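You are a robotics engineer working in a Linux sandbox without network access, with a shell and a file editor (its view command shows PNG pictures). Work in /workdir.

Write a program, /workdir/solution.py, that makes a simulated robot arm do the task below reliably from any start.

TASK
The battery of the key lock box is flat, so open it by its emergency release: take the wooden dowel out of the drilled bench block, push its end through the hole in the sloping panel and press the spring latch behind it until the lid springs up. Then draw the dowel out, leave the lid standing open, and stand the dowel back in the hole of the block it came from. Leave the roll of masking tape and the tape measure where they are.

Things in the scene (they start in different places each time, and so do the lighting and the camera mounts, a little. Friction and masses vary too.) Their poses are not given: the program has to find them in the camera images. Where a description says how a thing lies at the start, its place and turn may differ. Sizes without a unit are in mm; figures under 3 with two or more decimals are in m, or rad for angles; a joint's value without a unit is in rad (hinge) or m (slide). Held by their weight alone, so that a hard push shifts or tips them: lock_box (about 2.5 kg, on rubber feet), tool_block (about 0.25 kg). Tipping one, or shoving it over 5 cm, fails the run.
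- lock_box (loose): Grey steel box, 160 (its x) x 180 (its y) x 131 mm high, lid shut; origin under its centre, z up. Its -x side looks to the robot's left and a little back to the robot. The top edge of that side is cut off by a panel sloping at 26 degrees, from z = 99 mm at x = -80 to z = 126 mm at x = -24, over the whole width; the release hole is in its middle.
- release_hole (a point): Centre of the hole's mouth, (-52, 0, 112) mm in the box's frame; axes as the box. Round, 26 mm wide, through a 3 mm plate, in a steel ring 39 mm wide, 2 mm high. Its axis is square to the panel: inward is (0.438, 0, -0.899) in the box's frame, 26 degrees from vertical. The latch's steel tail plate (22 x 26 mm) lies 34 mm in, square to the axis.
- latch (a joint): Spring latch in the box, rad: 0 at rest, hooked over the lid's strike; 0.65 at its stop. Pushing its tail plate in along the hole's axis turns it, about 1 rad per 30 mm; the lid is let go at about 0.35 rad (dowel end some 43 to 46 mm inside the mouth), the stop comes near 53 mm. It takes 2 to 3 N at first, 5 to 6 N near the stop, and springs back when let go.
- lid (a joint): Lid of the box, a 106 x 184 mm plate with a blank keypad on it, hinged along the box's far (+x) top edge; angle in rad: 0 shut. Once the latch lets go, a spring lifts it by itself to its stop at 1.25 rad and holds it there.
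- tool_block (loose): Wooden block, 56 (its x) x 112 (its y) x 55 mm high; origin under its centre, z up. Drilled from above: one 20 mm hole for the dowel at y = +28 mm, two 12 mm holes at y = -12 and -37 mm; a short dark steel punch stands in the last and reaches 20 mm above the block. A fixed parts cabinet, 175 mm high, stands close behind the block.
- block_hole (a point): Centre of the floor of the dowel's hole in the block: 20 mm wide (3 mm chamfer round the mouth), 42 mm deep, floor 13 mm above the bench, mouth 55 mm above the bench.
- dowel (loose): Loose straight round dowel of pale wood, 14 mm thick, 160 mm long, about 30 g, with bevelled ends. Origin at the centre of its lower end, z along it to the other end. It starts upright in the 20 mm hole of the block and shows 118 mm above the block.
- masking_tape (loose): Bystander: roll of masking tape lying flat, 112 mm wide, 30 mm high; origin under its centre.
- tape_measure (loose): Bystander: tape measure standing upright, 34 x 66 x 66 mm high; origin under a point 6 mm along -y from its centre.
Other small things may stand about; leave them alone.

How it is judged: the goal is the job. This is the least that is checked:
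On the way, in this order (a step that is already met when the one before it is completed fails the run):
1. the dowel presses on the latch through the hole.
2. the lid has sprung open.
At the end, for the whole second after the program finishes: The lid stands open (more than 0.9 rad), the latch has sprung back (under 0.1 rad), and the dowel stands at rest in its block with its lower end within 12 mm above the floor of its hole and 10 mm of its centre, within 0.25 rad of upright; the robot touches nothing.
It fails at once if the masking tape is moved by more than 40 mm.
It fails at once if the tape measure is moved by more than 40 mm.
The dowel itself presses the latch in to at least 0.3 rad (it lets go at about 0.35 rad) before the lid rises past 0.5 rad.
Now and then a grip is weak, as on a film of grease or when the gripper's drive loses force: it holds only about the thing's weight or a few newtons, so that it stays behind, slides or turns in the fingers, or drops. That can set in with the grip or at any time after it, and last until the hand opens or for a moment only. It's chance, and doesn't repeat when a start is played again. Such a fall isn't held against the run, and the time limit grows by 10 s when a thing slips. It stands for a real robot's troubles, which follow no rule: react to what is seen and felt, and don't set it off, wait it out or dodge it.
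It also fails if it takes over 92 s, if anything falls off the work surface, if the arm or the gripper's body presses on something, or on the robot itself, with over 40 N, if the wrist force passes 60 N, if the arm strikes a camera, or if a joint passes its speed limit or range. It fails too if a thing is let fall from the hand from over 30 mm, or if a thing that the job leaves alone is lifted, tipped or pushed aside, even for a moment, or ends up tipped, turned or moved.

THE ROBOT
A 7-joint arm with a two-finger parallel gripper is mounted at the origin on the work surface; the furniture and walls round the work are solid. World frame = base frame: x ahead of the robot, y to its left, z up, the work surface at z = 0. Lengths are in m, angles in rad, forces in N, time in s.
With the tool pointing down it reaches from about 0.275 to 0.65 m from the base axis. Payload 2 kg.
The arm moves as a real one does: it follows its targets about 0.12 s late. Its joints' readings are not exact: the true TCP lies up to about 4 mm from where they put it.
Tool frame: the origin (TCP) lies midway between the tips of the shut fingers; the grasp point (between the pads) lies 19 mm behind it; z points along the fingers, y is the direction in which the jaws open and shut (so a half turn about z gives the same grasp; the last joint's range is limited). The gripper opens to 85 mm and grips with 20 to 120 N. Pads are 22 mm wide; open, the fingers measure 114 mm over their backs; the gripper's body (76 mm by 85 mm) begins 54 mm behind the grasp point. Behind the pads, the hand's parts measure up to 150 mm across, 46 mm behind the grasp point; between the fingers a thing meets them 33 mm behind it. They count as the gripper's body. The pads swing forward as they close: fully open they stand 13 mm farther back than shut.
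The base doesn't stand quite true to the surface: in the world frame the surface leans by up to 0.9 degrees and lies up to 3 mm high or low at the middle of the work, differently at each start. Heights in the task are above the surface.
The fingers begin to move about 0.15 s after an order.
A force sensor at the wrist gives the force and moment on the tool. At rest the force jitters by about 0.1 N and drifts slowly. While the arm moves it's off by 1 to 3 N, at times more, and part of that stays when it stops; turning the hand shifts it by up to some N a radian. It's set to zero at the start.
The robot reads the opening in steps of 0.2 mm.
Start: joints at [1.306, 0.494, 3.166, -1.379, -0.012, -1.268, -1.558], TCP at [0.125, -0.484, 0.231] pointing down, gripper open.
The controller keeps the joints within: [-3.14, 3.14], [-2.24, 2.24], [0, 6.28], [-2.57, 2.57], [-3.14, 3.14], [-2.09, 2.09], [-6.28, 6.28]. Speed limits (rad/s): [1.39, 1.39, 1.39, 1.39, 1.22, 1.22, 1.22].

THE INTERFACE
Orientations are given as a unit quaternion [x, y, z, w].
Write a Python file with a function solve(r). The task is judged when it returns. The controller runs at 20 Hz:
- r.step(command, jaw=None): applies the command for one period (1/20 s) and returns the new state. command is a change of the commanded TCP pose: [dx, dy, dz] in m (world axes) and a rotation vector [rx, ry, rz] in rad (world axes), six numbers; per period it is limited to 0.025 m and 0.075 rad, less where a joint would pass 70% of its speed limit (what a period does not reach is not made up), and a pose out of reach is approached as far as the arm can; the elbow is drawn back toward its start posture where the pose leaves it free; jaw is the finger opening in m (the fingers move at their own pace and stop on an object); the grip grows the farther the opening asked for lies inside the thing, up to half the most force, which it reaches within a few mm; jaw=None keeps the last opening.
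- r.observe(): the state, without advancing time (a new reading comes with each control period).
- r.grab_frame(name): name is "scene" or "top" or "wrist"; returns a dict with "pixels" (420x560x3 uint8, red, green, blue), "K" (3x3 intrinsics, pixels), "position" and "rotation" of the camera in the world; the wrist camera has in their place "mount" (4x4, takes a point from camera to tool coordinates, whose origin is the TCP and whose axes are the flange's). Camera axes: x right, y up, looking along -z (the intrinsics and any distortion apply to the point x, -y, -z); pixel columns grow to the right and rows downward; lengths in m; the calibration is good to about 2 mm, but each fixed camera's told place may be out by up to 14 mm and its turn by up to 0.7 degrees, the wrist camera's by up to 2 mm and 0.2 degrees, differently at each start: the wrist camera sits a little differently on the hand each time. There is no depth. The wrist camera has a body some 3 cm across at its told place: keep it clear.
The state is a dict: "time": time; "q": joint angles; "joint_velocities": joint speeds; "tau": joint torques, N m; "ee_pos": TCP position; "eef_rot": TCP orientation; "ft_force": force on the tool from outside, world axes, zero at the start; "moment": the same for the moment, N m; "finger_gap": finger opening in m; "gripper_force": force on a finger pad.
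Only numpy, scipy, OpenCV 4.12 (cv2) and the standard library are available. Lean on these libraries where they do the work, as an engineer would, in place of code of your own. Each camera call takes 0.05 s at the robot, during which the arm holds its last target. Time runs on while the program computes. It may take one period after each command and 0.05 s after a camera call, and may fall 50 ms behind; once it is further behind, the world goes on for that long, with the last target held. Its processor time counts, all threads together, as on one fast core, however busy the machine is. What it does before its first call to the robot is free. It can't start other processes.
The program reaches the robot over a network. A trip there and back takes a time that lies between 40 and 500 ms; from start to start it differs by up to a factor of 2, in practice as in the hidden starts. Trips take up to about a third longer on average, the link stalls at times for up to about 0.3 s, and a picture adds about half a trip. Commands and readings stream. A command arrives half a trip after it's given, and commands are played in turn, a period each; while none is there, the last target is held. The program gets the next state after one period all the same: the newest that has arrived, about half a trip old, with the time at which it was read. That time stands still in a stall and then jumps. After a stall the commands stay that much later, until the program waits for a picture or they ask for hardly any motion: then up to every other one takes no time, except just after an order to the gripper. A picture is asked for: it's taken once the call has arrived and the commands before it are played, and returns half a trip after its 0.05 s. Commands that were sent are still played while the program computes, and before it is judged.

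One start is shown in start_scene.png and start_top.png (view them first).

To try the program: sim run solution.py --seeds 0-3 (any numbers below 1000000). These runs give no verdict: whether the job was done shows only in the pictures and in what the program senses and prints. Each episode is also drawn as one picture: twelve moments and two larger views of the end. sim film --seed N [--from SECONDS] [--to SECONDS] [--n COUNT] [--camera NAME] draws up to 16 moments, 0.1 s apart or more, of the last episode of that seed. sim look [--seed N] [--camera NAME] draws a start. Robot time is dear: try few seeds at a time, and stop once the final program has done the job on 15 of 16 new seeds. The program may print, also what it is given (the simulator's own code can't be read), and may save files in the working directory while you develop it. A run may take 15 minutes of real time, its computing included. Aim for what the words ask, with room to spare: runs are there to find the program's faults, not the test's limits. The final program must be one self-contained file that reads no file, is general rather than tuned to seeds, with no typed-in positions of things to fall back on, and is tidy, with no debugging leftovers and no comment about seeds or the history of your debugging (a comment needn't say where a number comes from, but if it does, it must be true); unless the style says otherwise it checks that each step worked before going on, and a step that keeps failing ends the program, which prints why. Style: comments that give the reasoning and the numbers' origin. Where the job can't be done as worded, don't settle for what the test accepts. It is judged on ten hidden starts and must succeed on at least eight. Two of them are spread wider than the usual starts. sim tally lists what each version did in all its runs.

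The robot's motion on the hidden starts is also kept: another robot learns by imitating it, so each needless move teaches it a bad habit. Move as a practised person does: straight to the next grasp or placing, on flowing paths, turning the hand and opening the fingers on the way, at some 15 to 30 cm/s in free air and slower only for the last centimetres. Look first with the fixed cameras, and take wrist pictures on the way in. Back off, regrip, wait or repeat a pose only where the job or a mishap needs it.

View /workdir/start_scene.png

View /workdir/start_top.png

```bash
cd /workdir; ls -la; sim --help; sim run --help; sim look --help; sim film --help; nproc; python3 -c "import cv2,scipy,numpy;print(cv2.__version__,scipy.__version__,numpy.__version__)"; pip list 2>/dev/null
```

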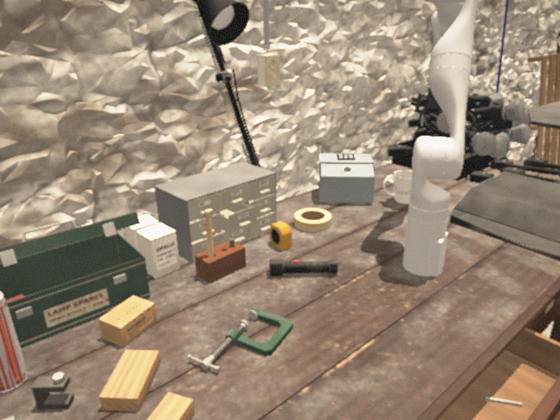

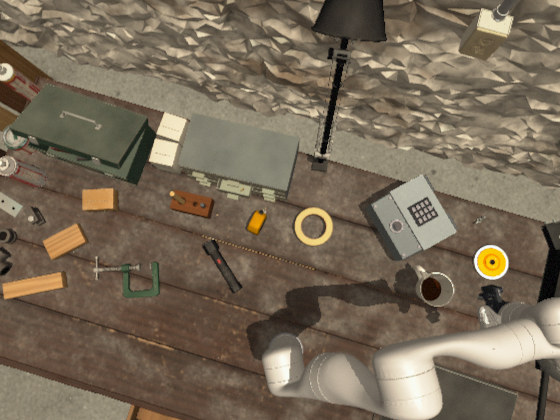

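```text
total 812
drwxr-xr-x  3 agent agent   4096 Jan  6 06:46 .
drwxr-xr-x 23 root  root    4096 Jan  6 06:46 ..
drwxr-xr-x  2 agent agent   4096 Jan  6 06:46 pics
-rw-r--r--  1 agent agent 420790 Jan  1  1970 start_scene.png
-rw-r--r--  1 agent agent 397200 Jan  1  1970 start_top.png
usage: sim [-h] {run,look,film,tally} ...

positional arguments:
  {run,look,film,tally}

options:
  -h, --help            show this help message and exit
usage: sim run [-h] [--seeds SEEDS] [--film] program

positional arguments:
  program

options:
  -h, --help     show this help message and exit
  --seeds SEEDS
  --film
usage: sim look [-h] [--seed SEED] [--camera CAMERA]

options:
  -h, --help       show this help message and exit
  --seed SEED
  --camera CAMERA
usage: sim film [-h] [--seed SEED] [--from START] [--to STOP] [--n N]
                [--camera CAMERA]

options:
  -h, --help       show this help message and exit
  --seed SEED
  --from START
  --to STOP
  --n N
  --camera CAMERA
4
4.12.0 1.16.1 2.3.5
```

```bash
cd /workdir; mkdir -p d; cat > cap.py <<'E'
import numpy as np, pickle, time, os
def solve(r):
    s=r.observe(); print(s)
    out={'s':s}
    for n in ['top','scene','wrist']:
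        f=r.grab_frame(n); out[n]=f
        print(n,{k:v for k,v in f.items() if k!='pixels'}, r.observe()['time'])
    k=len([f for f in os.listdir('/workdir/d') if f.startswith('cap')])
    pickle.dump(out,open('/workdir/d/cap%d.pkl'%k,'wb'))
E
time sim run cap.py --seeds 0-1; ls d pics; sim look --seed 2; sim tally
```

```text
seed 0: ran (2.59 s)
  peaks (forces smoothed over 0.04 s; joint_speed as a share of its limit): {'wrist_N': 0.03, 'joint_speed': 0.0}
  printed:
    {'time': 0.0, 'q': array([ 1.30569868,  0.49450131,  3.16590266, -1.37899809, -0.01210138,
           -1.26830227, -1.55809746]), 'joint_velocities': array([-0.00208019, -0.00094741, -0.00176882,  0.00036425,  0.00143757,
            0.00339348,  0.00032994]), 'tau': array([ 1.79510225e-02, -1.79905848e+01, -1.03687278e-01,  8.59605970e+00,
           -5.36036859e-03,  7.12515178e-02,  8.58861504e-03]), 'ee_pos': array([ 0.12505054, -0.48408391,  0.23129528]), 'eef_rot': array([ 7.90603578e-01, -6.12328329e-01, -2.06302370e-05, -2.61147801e-05]), 'ft_force': array([0., 0., 0.]), 'moment': array([-0.00143347, -0.00092722, -0.00215617]), 'gripper_force': 0.0, 'finger_gap': 0.085355}
    top {'K': array([[479.63281886,   0.        , 286.71470099],
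           [  0.        , 479.63281886, 211.03227123],
           [  0.        ,   0.        ,   1.        ]]), 'position': array([0.2219501 , 0.02803803, 1.40766152]), 'rotation': array([-0.05134903,  0.04663096,  0.70664918, -0.70415606])} 0.3
    scene {'K': array([[444.02818603,   0.        , 286.86913575],
           [  0.        , 444.02818603, 205.84097456],
           [  0.        ,   0.        ,   1.        ]]), 'position': array([-0.25226942,  0.98482172,  0.5786865 ]), 'rotation': array([-0.16043056,  0.53051335,  0.80354561, -0.21709923])} 0.7333
    wrist {'K': array([[356.03472736,   0.        , 274.81215611],
           [  0.        , 356.03472736, 213.98618589],
           [  0.        ,   0.        ,   1.        ]]), 'mount': array([[ 4.09841978e-04, -9.77250850e-01, -2.12086324e-01,
            -5.64236295e-02],
           [-9.99999483e-01, -5.97842762e-04,  8.22309415e-04,
            -1.40089543e-02],
           [-9.30396848e-04,  2.12085877e-01, -9.77250590e-01,
            -1.54383834e-01],
           [ 0.00000000e+00,  0.00000000e+00,  0.00000000e+00,
             1.00000000e+00]])} 1.1667
seed 1: ran (2.53 s)
  peaks (forces smoothed over 0.04 s; joint_speed as a share of its limit): {'wrist_N': 0.01, 'joint_speed': 0.0}
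  printed:
    {'time': 0.0, 'q': array([ 1.30570038,  0.49450278,  3.16590039, -1.37899956, -0.0121009 ,
           -1.26829807, -1.55810071]), 'joint_velocities': array([-0.00197878, -0.00021085,  0.00245549,  0.00147449,  0.00114089,
            0.00163521,  0.0011327 ]), 'tau': array([-2.34673925e-01, -1.80486932e+01, -2.43879388e-01,  8.57622550e+00,
           -3.45396463e-02,  5.81736305e-02,  9.22237197e-03]), 'ee_pos': array([ 0.12505074, -0.48408454,  0.23129411]), 'eef_rot': array([ 7.90602712e-01, -6.12329447e-01, -1.99702399e-05, -2.59576378e-05]), 'ft_force': array([0., 0., 0.]), 'moment': array([ 0.00212773, -0.00486815,  0.00144029]), 'gripper_force': 0.0, 'finger_gap': 0.085355}
    top {'K': array([[479.63281886,   0.        , 286.71470099],
           [  0.        , 479.63281886, 211.03227123],
           [  0.        ,   0.        ,   1.        ]]), 'position': array([0.22879067, 0.03326484, 1.39597657]), 'rotation': array([-0.03584649,  0.03671504,  0.7128157 , -0.69947181])} 0.3
    scene {'K': array([[444.02818603,   0.        , 286.86913575],
           [  0.        , 444.02818603, 205.84097456],
           [  0.        ,   0.        ,   1.        ]]), 'position': array([-0.22575792,  1.01080456,  0.56953087]), 'rotation': array([-0.1585889 ,  0.53127134,  0.79651296, -0.24117923])} 0.7
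    wrist {'K': array([[356.03472736,   0.        , 274.81215611],
           [  0.        , 356.03472736, 213.98618589],
           [  0.        ,   0.        ,   1.        ]]), 'mount': array([[ 4.09841978e-04, -9.77250850e-01, -2.12086324e-01,
            -5.64237361e-02],
           [-9.99999483e-01, -5.97842762e-04,  8.22309415e-04,
            -1.40084459e-02],
           [-9.30396848e-04,  2.12085877e-01, -9.77250590e-01,
            -1.54382347e-01],
           [ 0.00000000e+00,  0.00000000e+00,  0.00000000e+00,
             1.00000000e+00]])} 1.1083
2 run
d:
cap0.pkl
cap1.pkl

pics:
picture: /workdir/pics/look_1.png
version 1, cap.py: 2 runs, on seeds 0-1; peak wrist force 0 N, highest fall 0 mm, largest shift of a thing to be left alone 0 mm
The program as it stands hasn't run.

real	0m19.126s
user	0m0.060s
sys	0m0.002s
```

```bash
cd /workdir; for s in 3 4 5 6 7 8 9 10; do sim look --seed $s --camera top; done; python3 -c "
import cv2,glob
for f in sorted(glob.glob('pics/*')): print(f,cv2.imread(f).shape)"
```

View /workdir/pics/look_1.png

```text
picture: /workdir/pics/look_2.png
picture: /workdir/pics/look_3.png
picture: /workdir/pics/look_4.png
picture: /workdir/pics/look_5.png
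picture: /workdir/pics/look_6.png
picture: /workdir/pics/look_7.png
picture: /workdir/pics/look_8.png
picture: /workdir/pics/look_9.png
pics/look_1.png (420, 560, 3)
pics/look_2.png (420, 560, 3)
pics/look_3.png (420, 560, 3)
pics/look_4.png (420, 560, 3)
pics/look_5.png (420, 560, 3)
pics/look_6.png (420, 560, 3)
pics/look_7.png (420, 560, 3)
pics/look_8.png (420, 560, 3)
pics/look_9.png (420, 560, 3)
```

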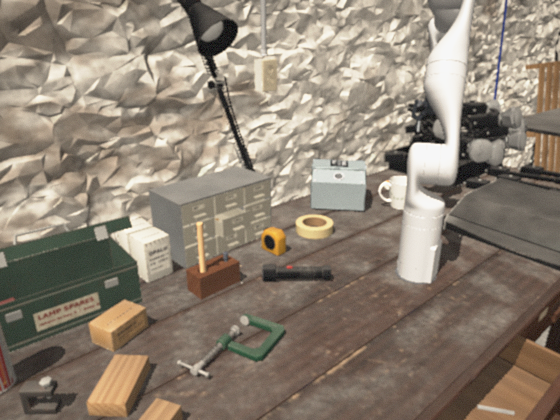

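```bash
cd /workdir; python3 -c "
import cv2,numpy as np,pickle
im=[cv2.resize(cv2.imread('pics/look_%d.png'%i)[110:330,130:530],None,fx=2,fy=2,interpolation=cv2.INTER_CUBIC) for i in range(2,10)]
cv2.imwrite('d/m.png',np.vstack([np.hstack(im[i:i+2]) for i in range(0,8,2)]))
c=pickle.load(open('d/cap0.pkl','rb'))
f=lambda a,k:cv2.resize(a[...,::-1],None,fx=k,fy=k,interpolation=cv2.INTER_CUBIC)
cv2.imwrite('d/a.png',np.vstack([f(c['scene']['pixels'][130:310,130:430],4),f(c['top']['pixels'][130:290,160:460],4)]))
cv2.imwrite('d/w.png',f(c['wrist']['pixels'],2))
"
```

View /workdir/d/m.png

View /workdir/d/a.png

View /workdir/d/w.png

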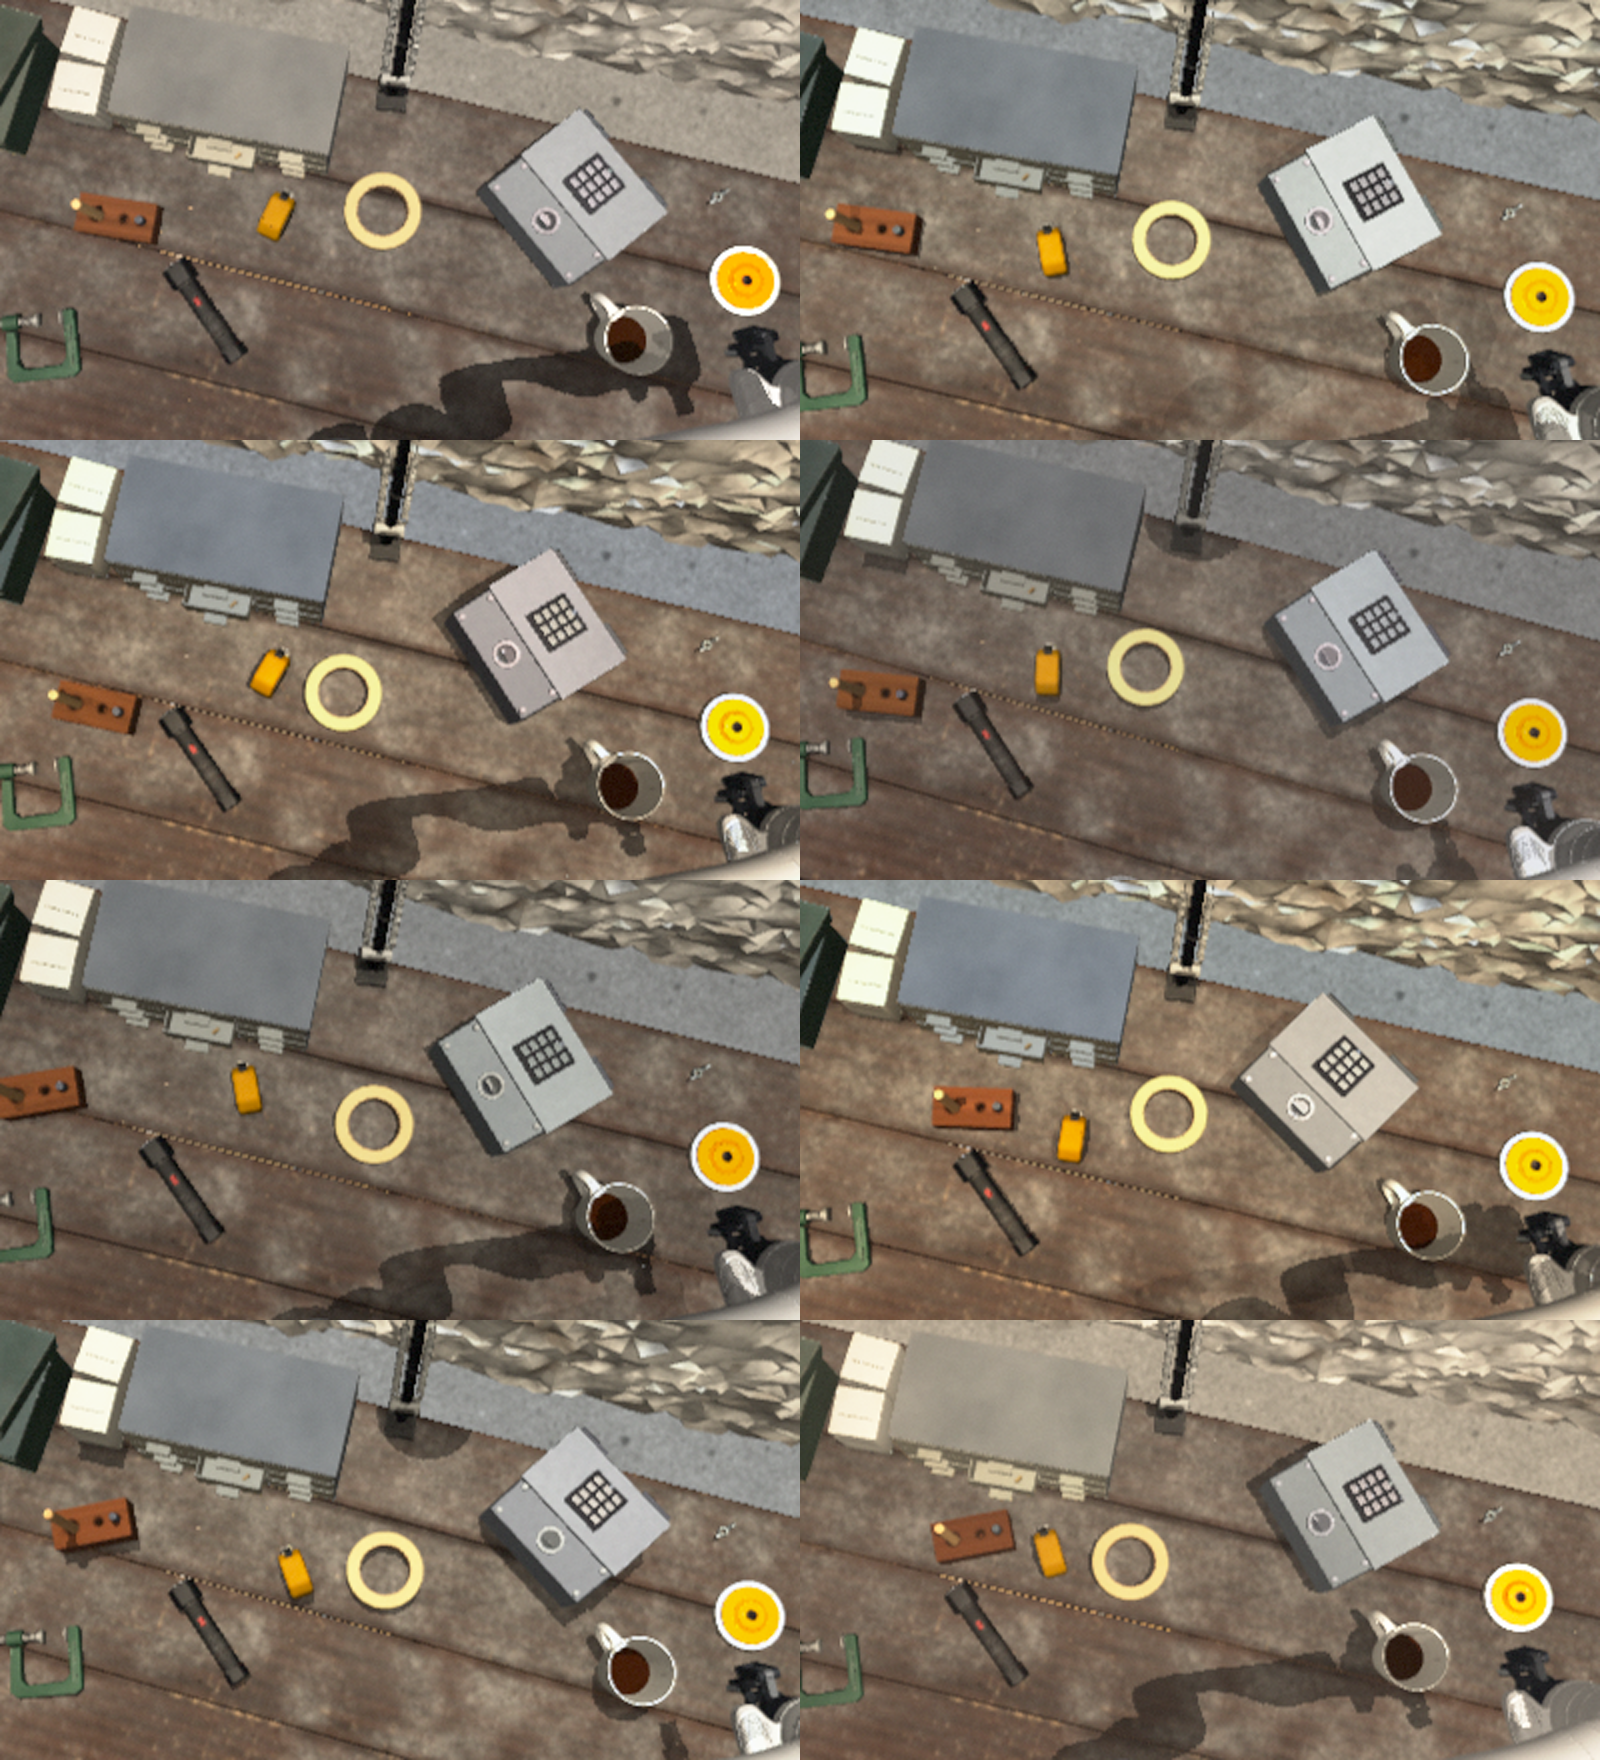

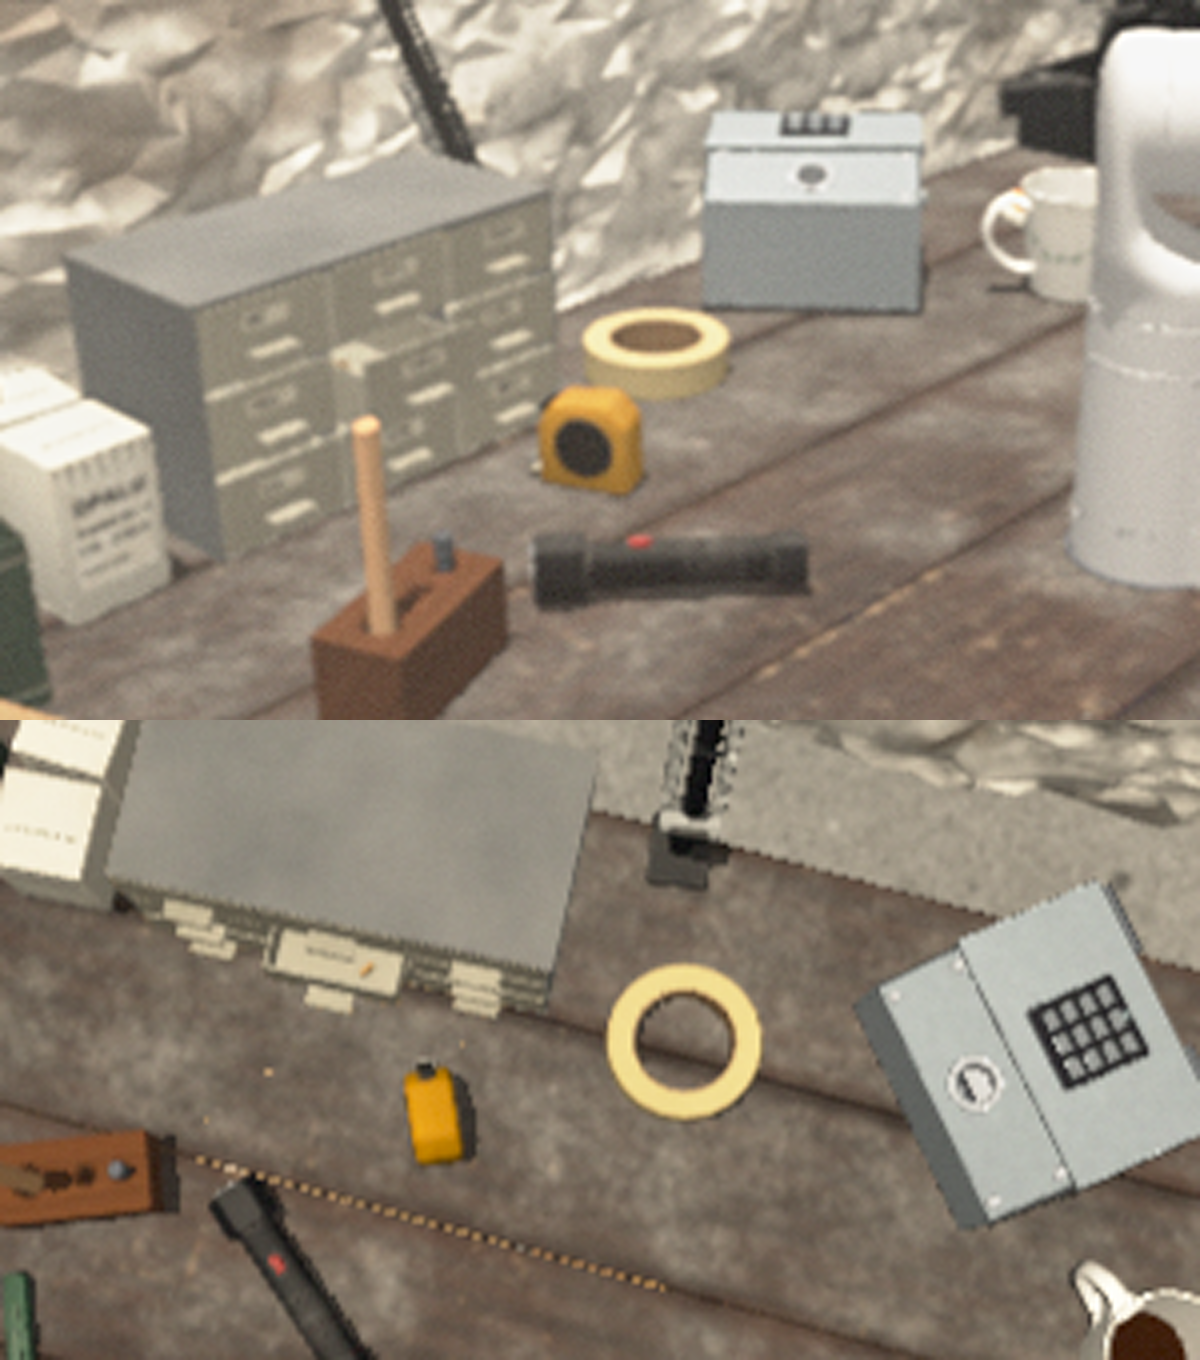

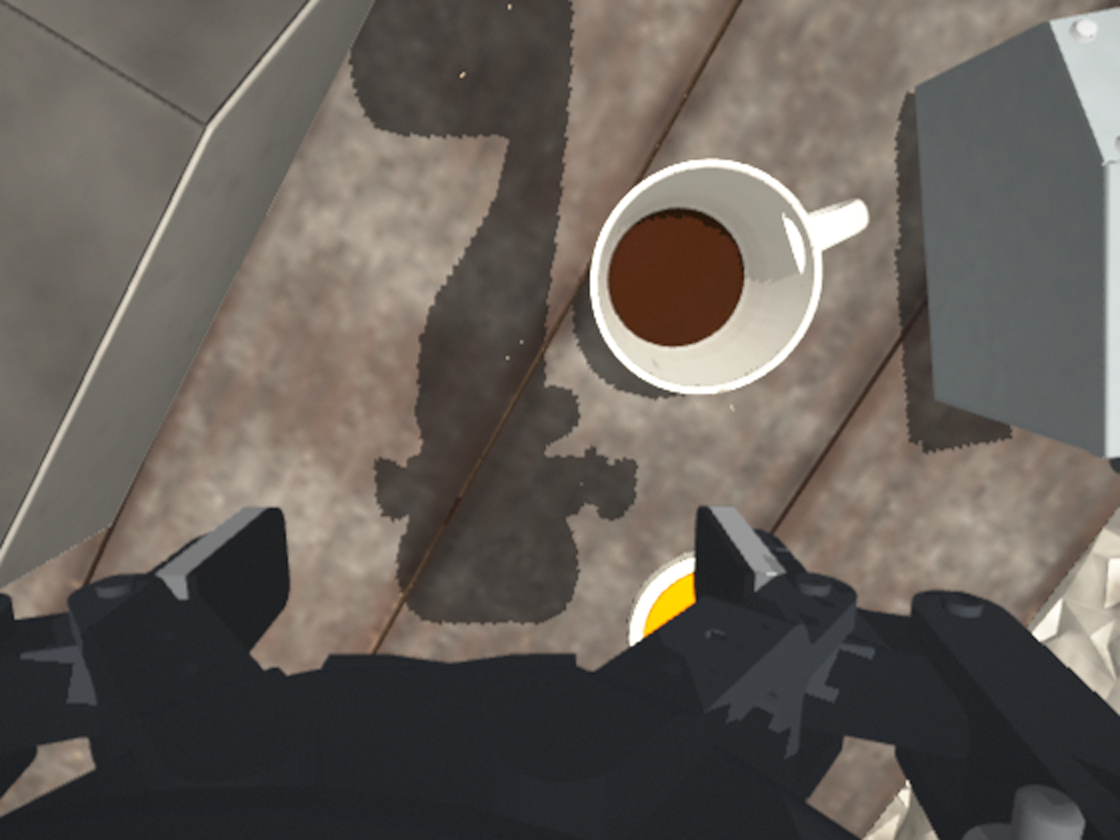

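```bash
cd /workdir; cat > t1.py <<'E'
import cv2,numpy as np,pickle
from scipy.spatial.transform import Rotation as Rot
ims=[]
for k,z in ((0,.131),(1,.055)):
    c=pickle.load(open('d/cap%d.pkl'%k,'rb'));f=c['top']
    R=Rot.from_quat(f['rotation']).as_matrix()@np.diag([1,-1,-1]);p=f['position']
    X,Y=np.meshgrid(0.8-np.arange(700)*.001,0.6-np.arange(1200)*.001,indexing='ij')
    P=(np.stack([X,Y,X*0+z],-1)-p)@R@f['K'].T
    m=(P[...,:2]/P[...,2:]).astype('f4')
    im=cv2.remap(f['pixels'],m,None,cv2.INTER_CUBIC)[...,::-1].copy()
    for i in range(0,1200,100): cv2.line(im,(i,0),(i,700),(0,255,0)); cv2.putText(im,'%.1f'%(.6-i/1e3),(i,12),0,.4,(0,0,255))
    for i in range(0,700,100): cv2.line(im,(0,i),(1200,i),(0,255,0)); cv2.putText(im,'%.1f'%(.8-i/1e3),(0,i),0,.4,(0,0,255))
    ims.append(im)
cv2.imwrite('d/a.png',np.vstack(ims))
# Gen3 FK
def T(xyz,rx):
    M=np.eye(4);M[:3,:3]=Rot.from_euler('x',rx).as_matrix();M[:3,3]=xyz;return M
h=np.pi/2
L=[T((0,0,.15643),np.pi),T((0,.005375,-.12838),h),T((0,-.21038,-.006375),-h),T((0,.006375,-.21038),h),T((0,-.20843,-.006375),-h),T((0,.000175,-.10593),h),T((0,-.10593,-.000175),-h)]
M=np.eye(4)
for l,q in zip(L,c['s']['q']):
    Z=np.eye(4);Z[:3,:3]=Rot.from_euler('z',q).as_matrix();M=M@l@Z
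E=np.eye(4);E[:3,:3]=Rot.from_quat(c['s']['eef_rot']).as_matrix();E[:3,3]=c['s']['ee_pos']
print((np.linalg.inv(M)@E).round(4))
E
python3 t1.py
```

View /workdir/d/a.png

```text
[[ 0.      1.      0.      0.    ]
 [ 1.     -0.      0.      0.    ]
 [ 0.      0.     -1.     -0.2241]
 [ 0.      0.      0.      1.    ]]
```

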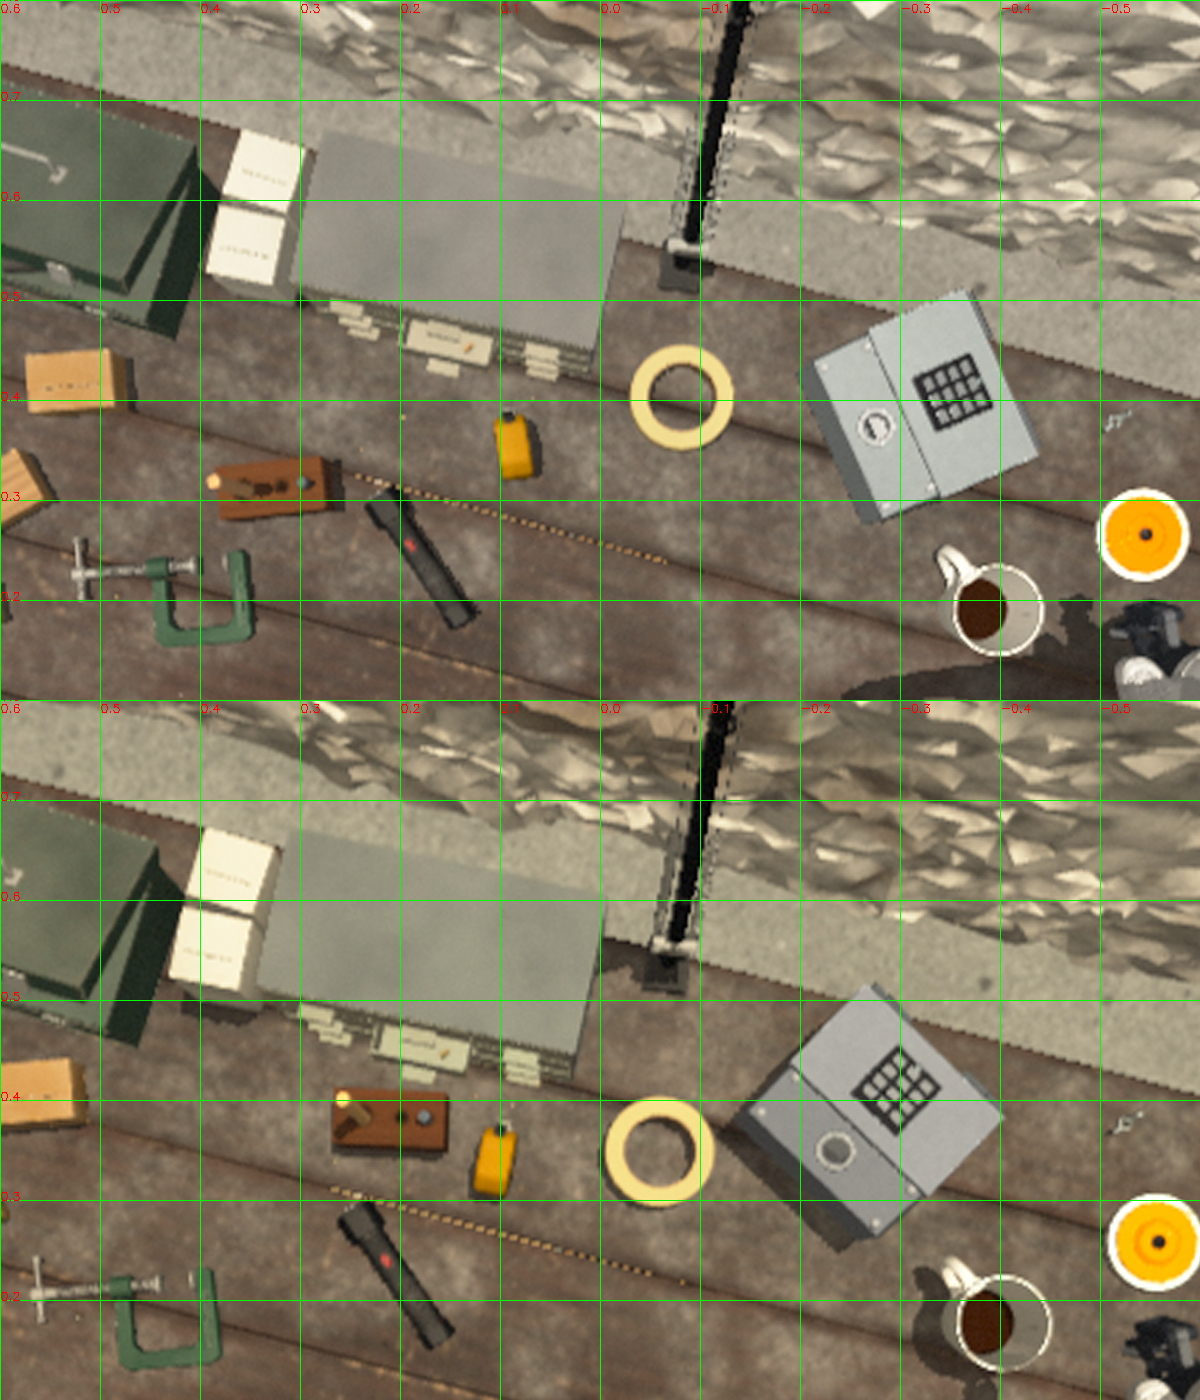

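```bash
cd /workdir; cat > rec.py <<'E'

import pickle as _pk, os as _os, time as _tm
class _Rec:
    def __init__(s,r): s.r=r; s.log=[]; s.frames=[]; s.hook=None
    def step(s,c,jaw=None):
        if s.hook: c,jaw=s.hook(s,c,jaw)
        st=s.r.step(c,jaw=jaw); s.log.append((np.array(c),jaw,st)); return st
    def observe(s): return s.r.observe()
    def grab_frame(s,n):
        b=s.r.observe(); f=s.r.grab_frame(n); s.frames.append(dict(name=n,f=f,before=b,after=s.r.observe(),i=len(s.log))); return f
_solve=solve
def solve(r):
    R=_Rec(r); R.hook=globals().get('_hook')
    try: _solve(R)
    finally:
        k=len([f for f in _os.listdir('/workdir/d') if f.startswith('run')])
        _pk.dump(dict(log=R.log,frames=R.frames),open('/workdir/d/run%d.pkl'%k,'wb')); print('saved run',k)
E
cat > ex.py <<'E'
import numpy as np
from scipy.spatial.transform import Rotation as Rot
def solve(r):
    s=r.observe(); P=[s['ee_pos'].copy(),Rot.from_quat(s['eef_rot'])]
    def go(p,R,T,jaw=None,settle=6):
        p0,R0=P; w=(R*R0.inv()).as_rotvec(); n=int(T*20); u0=0
        for i in range(1,n+1):
            t=i/n; u=t*t*(3-2*t)
            r.step(np.r_[(np.array(p)-p0)*(u-u0),w*(u-u0)],jaw=jaw); u0=u
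        for i in range(settle): s=r.step(np.zeros(6))
        P[:]=[np.array(p),R]
    def down(yaw): return Rot.from_euler('z',yaw)*Rot.from_euler('x',np.pi)
    yaw=np.radians(-63); Rb=Rot.from_euler('z',yaw); ax=Rb.apply([.438,0,-.899])
    Rd=down(yaw+np.pi/2); Rt=Rot.from_rotvec(Rb.apply([0,-np.radians(26),0]))*Rd
    hole=np.array([.372,-.272,.112])
    r.grab_frame('top')
    go(hole-ax*.16,Rt,2.8); r.grab_frame('wrist')
    go([.385,.24,.235],Rd,3,jaw=.045); r.grab_frame('wrist'); r.grab_frame('scene')
    for i in range(8): r.step(np.zeros(6))
E
cat ex.py rec.py > dev.py; sim run dev.py --seeds 1 2>&1 | tail; 
```

```text
seed 1: ran (9.89 s)
  peaks (forces smoothed over 0.04 s; joint_speed as a share of its limit): {'wrist_N': 0.41, 'joint_speed': 0.32}
  printed:
    saved run 0
seed 1 drawn, picture: /workdir/pics/film_3_1.png
1 run
```

```bash
cd /workdir; cat > show.py <<'E'
import cv2,numpy as np,pickle,sys
d=pickle.load(open('d/run%s.pkl'%sys.argv[1],'rb'))
ids=[int(a) for a in sys.argv[2:]] or range(len(d['frames']))
k=2 if len(ids)<=4 else 1
ims=[cv2.resize(d['frames'][i]['f']['pixels'][...,::-1],None,fx=k,fy=k,interpolation=cv2.INTER_CUBIC) for i in ids]
n=2 if k==2 else 3
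while len(ims)%n: ims.append(ims[0]*0)
cv2.imwrite('d/a.png',np.vstack([np.hstack(ims[i:i+n]) for i in range(0,len(ims),n)]))
for i,f in enumerate(d['frames']): print(i,f['name'],f['i'],round(f['before']['time'],2),round(f['after']['time'],2),f['before']['ee_pos'].round(4),f['after']['ee_pos'].round(4))
E
python3 show.py 0 1 2; python3 -c "
import pickle,numpy as np
np.set_printoptions(precision=4,suppress=True,linewidth=200)
d=pickle.load(open('d/run0.pkl','rb'));p=np.array([ 0.12505074, -0.48408454,  0.23129411])
for i,(c,j,s) in enumerate(d['log']):
    p=p+c[:3]
    if i%5==0 or 50<i<68 or i>118: print(i,round(s['time'],2),(s['ee_pos']-p)*1e3,s['ft_force'].round(2),s['finger_gap'],s['q'].round(2))
"
```

View /workdir/d/a.png

```text
0 top 0 0.0 0.3 [ 0.1251 -0.4841  0.2313] [ 0.1251 -0.4841  0.2313]
1 wrist 62 3.39 3.82 [ 0.3395 -0.2104  0.2558] [ 0.3402 -0.2096  0.2558]
2 wrist 128 7.12 7.54 [0.3848 0.2389 0.235 ] [0.385 0.24  0.235]
3 scene 128 7.54 7.94 [0.385 0.24  0.235] [0.385 0.24  0.235]
0 0.34 [-0.2028 -0.2601 -0.0219] [ 0.1  -0.09  0.11] 0.085355 [ 1.31  0.49  3.17 -1.38 -0.01 -1.27 -1.56]
5 0.6 [-6.8692 -8.7709 -0.7814] [-0.03 -0.1   0.06] 0.085355 [ 1.31  0.49  3.17 -1.38 -0.01 -1.27 -1.56]
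10 0.85 [-18.887  -23.914   -2.2206] [-0.53 -0.49 -0.16] 0.085355 [ 1.3   0.48  3.16 -1.4  -0.   -1.26 -1.55]
15 1.1 [-28.8701 -36.6934  -3.3849] [-1.   -0.2  -0.08] 0.085355 [ 1.27  0.44  3.14 -1.46  0.02 -1.21 -1.51]
20 1.35 [-35.8873 -45.8405  -4.1382] [-0.1  -0.14  0.46] 0.085355 [ 1.22  0.38  3.11 -1.55  0.07 -1.15 -1.46]
25 1.6 [-40.2107 -51.5136  -4.5878] [-0.63  1.62 -1.13] 0.085355 [ 1.16  0.31  3.07 -1.66  0.12 -1.07 -1.4 ]
30 1.85 [-41.8764 -53.7326  -4.7511] [0.71 0.81 2.19] 0.085355 [ 1.08  0.23  3.02 -1.77  0.18 -1.   -1.34]
35 2.1 [-40.9031 -52.5056  -4.6331] [ 0.2   0.79 -0.17] 0.085355 [ 0.99  0.16  2.97 -1.86  0.25 -0.94 -1.29]
40 2.35 [-37.2779 -47.8438  -4.2196] [0.25 1.17 0.6 ] 0.085355 [ 0.89  0.11  2.92 -1.94  0.31 -0.89 -1.24]
45 2.58 [-32.6238 -41.8415  -3.692 ] [ 0.51  1.84 -0.2 ] 0.085355 [ 0.8   0.07  2.88 -1.98  0.37 -0.85 -1.2 ]
50 2.84 [-22.6422 -29.016   -2.5573] [ 0.55  0.75 -0.03] 0.085355 [ 0.72  0.05  2.85 -2.02  0.42 -0.82 -1.16]
51 2.9 [-19.8583 -25.4413  -2.2413] [-0.31  1.33 -0.  ] 0.085355 [ 0.7   0.05  2.84 -2.02  0.43 -0.82 -1.15]
52 2.95 [-17.626  -22.5745  -1.9879] [-0.88  0.7   0.06] 0.085355 [ 0.68  0.05  2.84 -2.03  0.44 -0.82 -1.15]
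53 3.0 [-15.2849 -19.5692  -1.7225] [-0.64  0.79 -0.22] 0.085355 [ 0.67  0.04  2.83 -2.03  0.44 -0.81 -1.14]
54 3.05 [-12.8352 -16.4259  -1.4439] [-0.05  0.22 -0.71] 0.085355 [ 0.65  0.04  2.83 -2.03  0.45 -0.81 -1.13]
55 3.09 [-10.7175 -13.7091  -1.204 ] [-0.12  1.14 -0.99] 0.085355 [ 0.64  0.04  2.83 -2.03  0.46 -0.81 -1.13]
56 3.14 [ -8.2068 -10.4904  -0.9184] [0.04 1.05 0.09] 0.085355 [ 0.63  0.04  2.83 -2.04  0.46 -0.81 -1.13]
57 3.2 [-5.7032 -7.2837 -0.6331] [ 0.8   1.15 -0.85] 0.085355 [ 0.62  0.04  2.83 -2.04  0.47 -0.8  -1.12]
58 3.25 [-3.8799 -4.9425 -0.4268] [ 0.43  1.7  -0.71] 0.085355 [ 0.61  0.04  2.83 -2.04  0.47 -0.8  -1.12]
59 3.3 [-2.3575 -3.0699 -0.2154] [ 0.    1.31 -0.31] 0.085355 [ 0.6   0.04  2.84 -2.04  0.47 -0.8  -1.11]
60 3.34 [-1.4365 -1.8475 -0.1296] [-0.34  1.14 -0.47] 0.085355 [ 0.59  0.04  2.84 -2.04  0.47 -0.8  -1.11]
61 3.39 [-0.6672 -0.8247 -0.0584] [ 0.13  0.97 -0.14] 0.085355 [ 0.58  0.04  2.84 -2.04  0.48 -0.8  -1.11]
62 3.87 [-0.0283 -0.3672  0.0252] [-0.    1.06 -0.27] 0.085355 [ 0.54  0.04  2.88 -2.04  0.48 -0.8  -1.1 ]
63 3.92 [-0.1292 -1.4516  0.0762] [ 0.02  0.91 -0.13] 0.085355 [ 0.54  0.04  2.88 -2.04  0.48 -0.8  -1.1 ]
64 3.98 [-0.3075 -3.2354  0.1558] [-0.03  1.03 -0.13] 0.085355 [ 0.54  0.04  2.88 -2.04  0.48 -0.8  -1.1 ]
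65 4.02 [-0.5559 -5.7036  0.2679] [-0.    0.98 -0.16] 0.085355 [ 0.54  0.04  2.88 -2.04  0.48 -0.8  -1.1 ]
66 4.08 [-0.8685 -8.8262  0.4132] [ 0.04  0.99 -0.26] 0.085355 [ 0.54  0.04  2.88 -2.04  0.48 -0.8  -1.1 ]
67 4.12 [ -1.2425 -12.5511   0.5844] [ 0.01  0.96 -0.06] 0.085355 [ 0.54  0.04  2.88 -2.04  0.48 -0.8  -1.1 ]
70 4.28 [ -2.5941 -25.464    1.1738] [ 0.2   0.69 -0.22] 0.077615 [ 0.53  0.04  2.89 -2.04  0.47 -0.8  -1.11]
75 4.52 [ -4.6804 -46.2801   2.1072] [0.47 0.72 0.2 ] 0.045364999999999996 [ 0.49  0.03  2.89 -2.04  0.46 -0.83 -1.13]
80 4.76 [ -6.3941 -64.3544   2.9576] [ 0.32 -0.02 -0.06] 0.044934999999999996 [ 0.43  0.04  2.88 -2.03  0.44 -0.87 -1.18]
85 5.03 [ -7.1675 -73.4362   3.3818] [-0.26  0.1   0.12] 0.044934999999999996 [ 0.34  0.05  2.85 -2.    0.41 -0.94 -1.26]
90 5.28 [ -7.7265 -80.1168   3.7175] [ 0.32  0.14 -0.54] 0.044934999999999996 [ 0.25  0.08  2.83 -1.97  0.38 -1.01 -1.35]
95 5.53 [ -7.8726 -82.2058   3.8313] [0.59 0.62 0.74] 0.044934999999999996 [ 0.14  0.12  2.8  -1.92  0.34 -1.07 -1.45]
100 5.77 [ -7.7974 -81.5557   3.8132] [ 0.    1.36 -0.33] 0.044934999999999996 [ 0.04  0.17  2.79 -1.85  0.3  -1.12 -1.54]
105 6.02 [ -7.1225 -74.3521   3.4803] [-0.14  1.61  0.03] 0.044934999999999996 [-0.07  0.22  2.78 -1.78  0.25 -1.15 -1.62]
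110 6.28 [ -5.8617 -60.8452   2.8435] [-0.01  1.07  0.58] 0.044934999999999996 [-0.16  0.28  2.79 -1.7   0.21 -1.18 -1.69]
115 6.53 [ -4.335  -44.5323   2.0655] [0.36 0.65 0.08] 0.044934999999999996 [-0.24  0.34  2.8  -1.63  0.18 -1.2  -1.73]
119 6.72 [ -2.7825 -28.1803   1.2838] [-0.26  0.14  0.51] 0.044934999999999996 [-0.29  0.37  2.82 -1.58  0.16 -1.21 -1.75]
120 6.78 [ -2.3469 -23.6339   1.0662] [-0.42  1.25 -0.4 ] 0.044934999999999996 [-0.3   0.38  2.82 -1.57  0.15 -1.21 -1.76]
121 6.82 [ -1.9717 -19.7169   0.8785] [ 0.09  1.19 -1.14] 0.044934999999999996 [-0.31  0.38  2.82 -1.57  0.15 -1.21 -1.76]
122 6.86 [ -1.5972 -15.8168   0.6924] [ 0.25  1.77 -0.24] 0.044934999999999996 [-0.32  0.39  2.83 -1.56  0.14 -1.22 -1.76]
123 6.92 [ -1.0801 -10.4283   0.4331] [-0.66  1.37 -0.09] 0.044934999999999996 [-0.33  0.39  2.83 -1.55  0.14 -1.22 -1.76]
124 6.97 [-0.7622 -7.1008  0.2728] [-0.37  1.37  0.2 ] 0.044934999999999996 [-0.34  0.4   2.84 -1.54  0.13 -1.22 -1.76]
125 7.03 [-0.5076 -4.4155  0.1418] [-0.03  1.    0.13] 0.044934999999999996 [-0.35  0.4   2.84 -1.54  0.13 -1.22 -1.76]
126 7.08 [-0.3087 -2.392   0.1058] [0.14 1.13 0.54] 0.044934999999999996 [-0.35  0.4   2.85 -1.54  0.12 -1.22 -1.76]
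127 7.12 [-0.1861 -1.0555  0.0194] [-0.11  1.41  0.36] 0.044934999999999996 [-0.36  0.41  2.85 -1.53  0.12 -1.22 -1.76]
128 7.99 [-0.0018  0.0053  0.0021] [0.06 0.72 0.14] 0.044934999999999996 [-0.38  0.4   2.89 -1.53  0.1  -1.22 -1.75]
129 8.03 [-0.0013  0.0038  0.0007] [0.   0.59 0.04] 0.044934999999999996 [-0.38  0.4   2.89 -1.53  0.1  -1.22 -1.75]
130 8.09 [-0.0016  0.0032  0.0018] [-0.05  0.62  0.15] 0.044934999999999996 [-0.38  0.4   2.89 -1.53  0.1  -1.22 -1.75]
131 8.14 [-0.      0.0023  0.001 ] [0.   0.69 0.06] 0.044934999999999996 [-0.38  0.4   2.89 -1.53  0.1  -1.22 -1.75]
132 8.19 [-0.002  0.001 -0.001] [-0.1   0.79  0.01] 0.044934999999999996 [-0.38  0.4   2.89 -1.53  0.1  -1.22 -1.75]
133 8.24 [ 0.0282 -0.0415 -0.0039] [-0.1   0.63  0.05] 0.044934999999999996 [-0.38  0.4   2.89 -1.53  0.1  -1.22 -1.75]
134 8.28 [ 0.0096 -0.0126 -0.0018] [-0.11  0.75  0.04] 0.044934999999999996 [-0.38  0.4   2.89 -1.53  0.1  -1.22 -1.75]
135 8.34 [-0.0036  0.0041 -0.0041] [0.12 0.59 0.06] 0.044934999999999996 [-0.39  0.4   2.9  -1.53  0.1  -1.22 -1.75]
```

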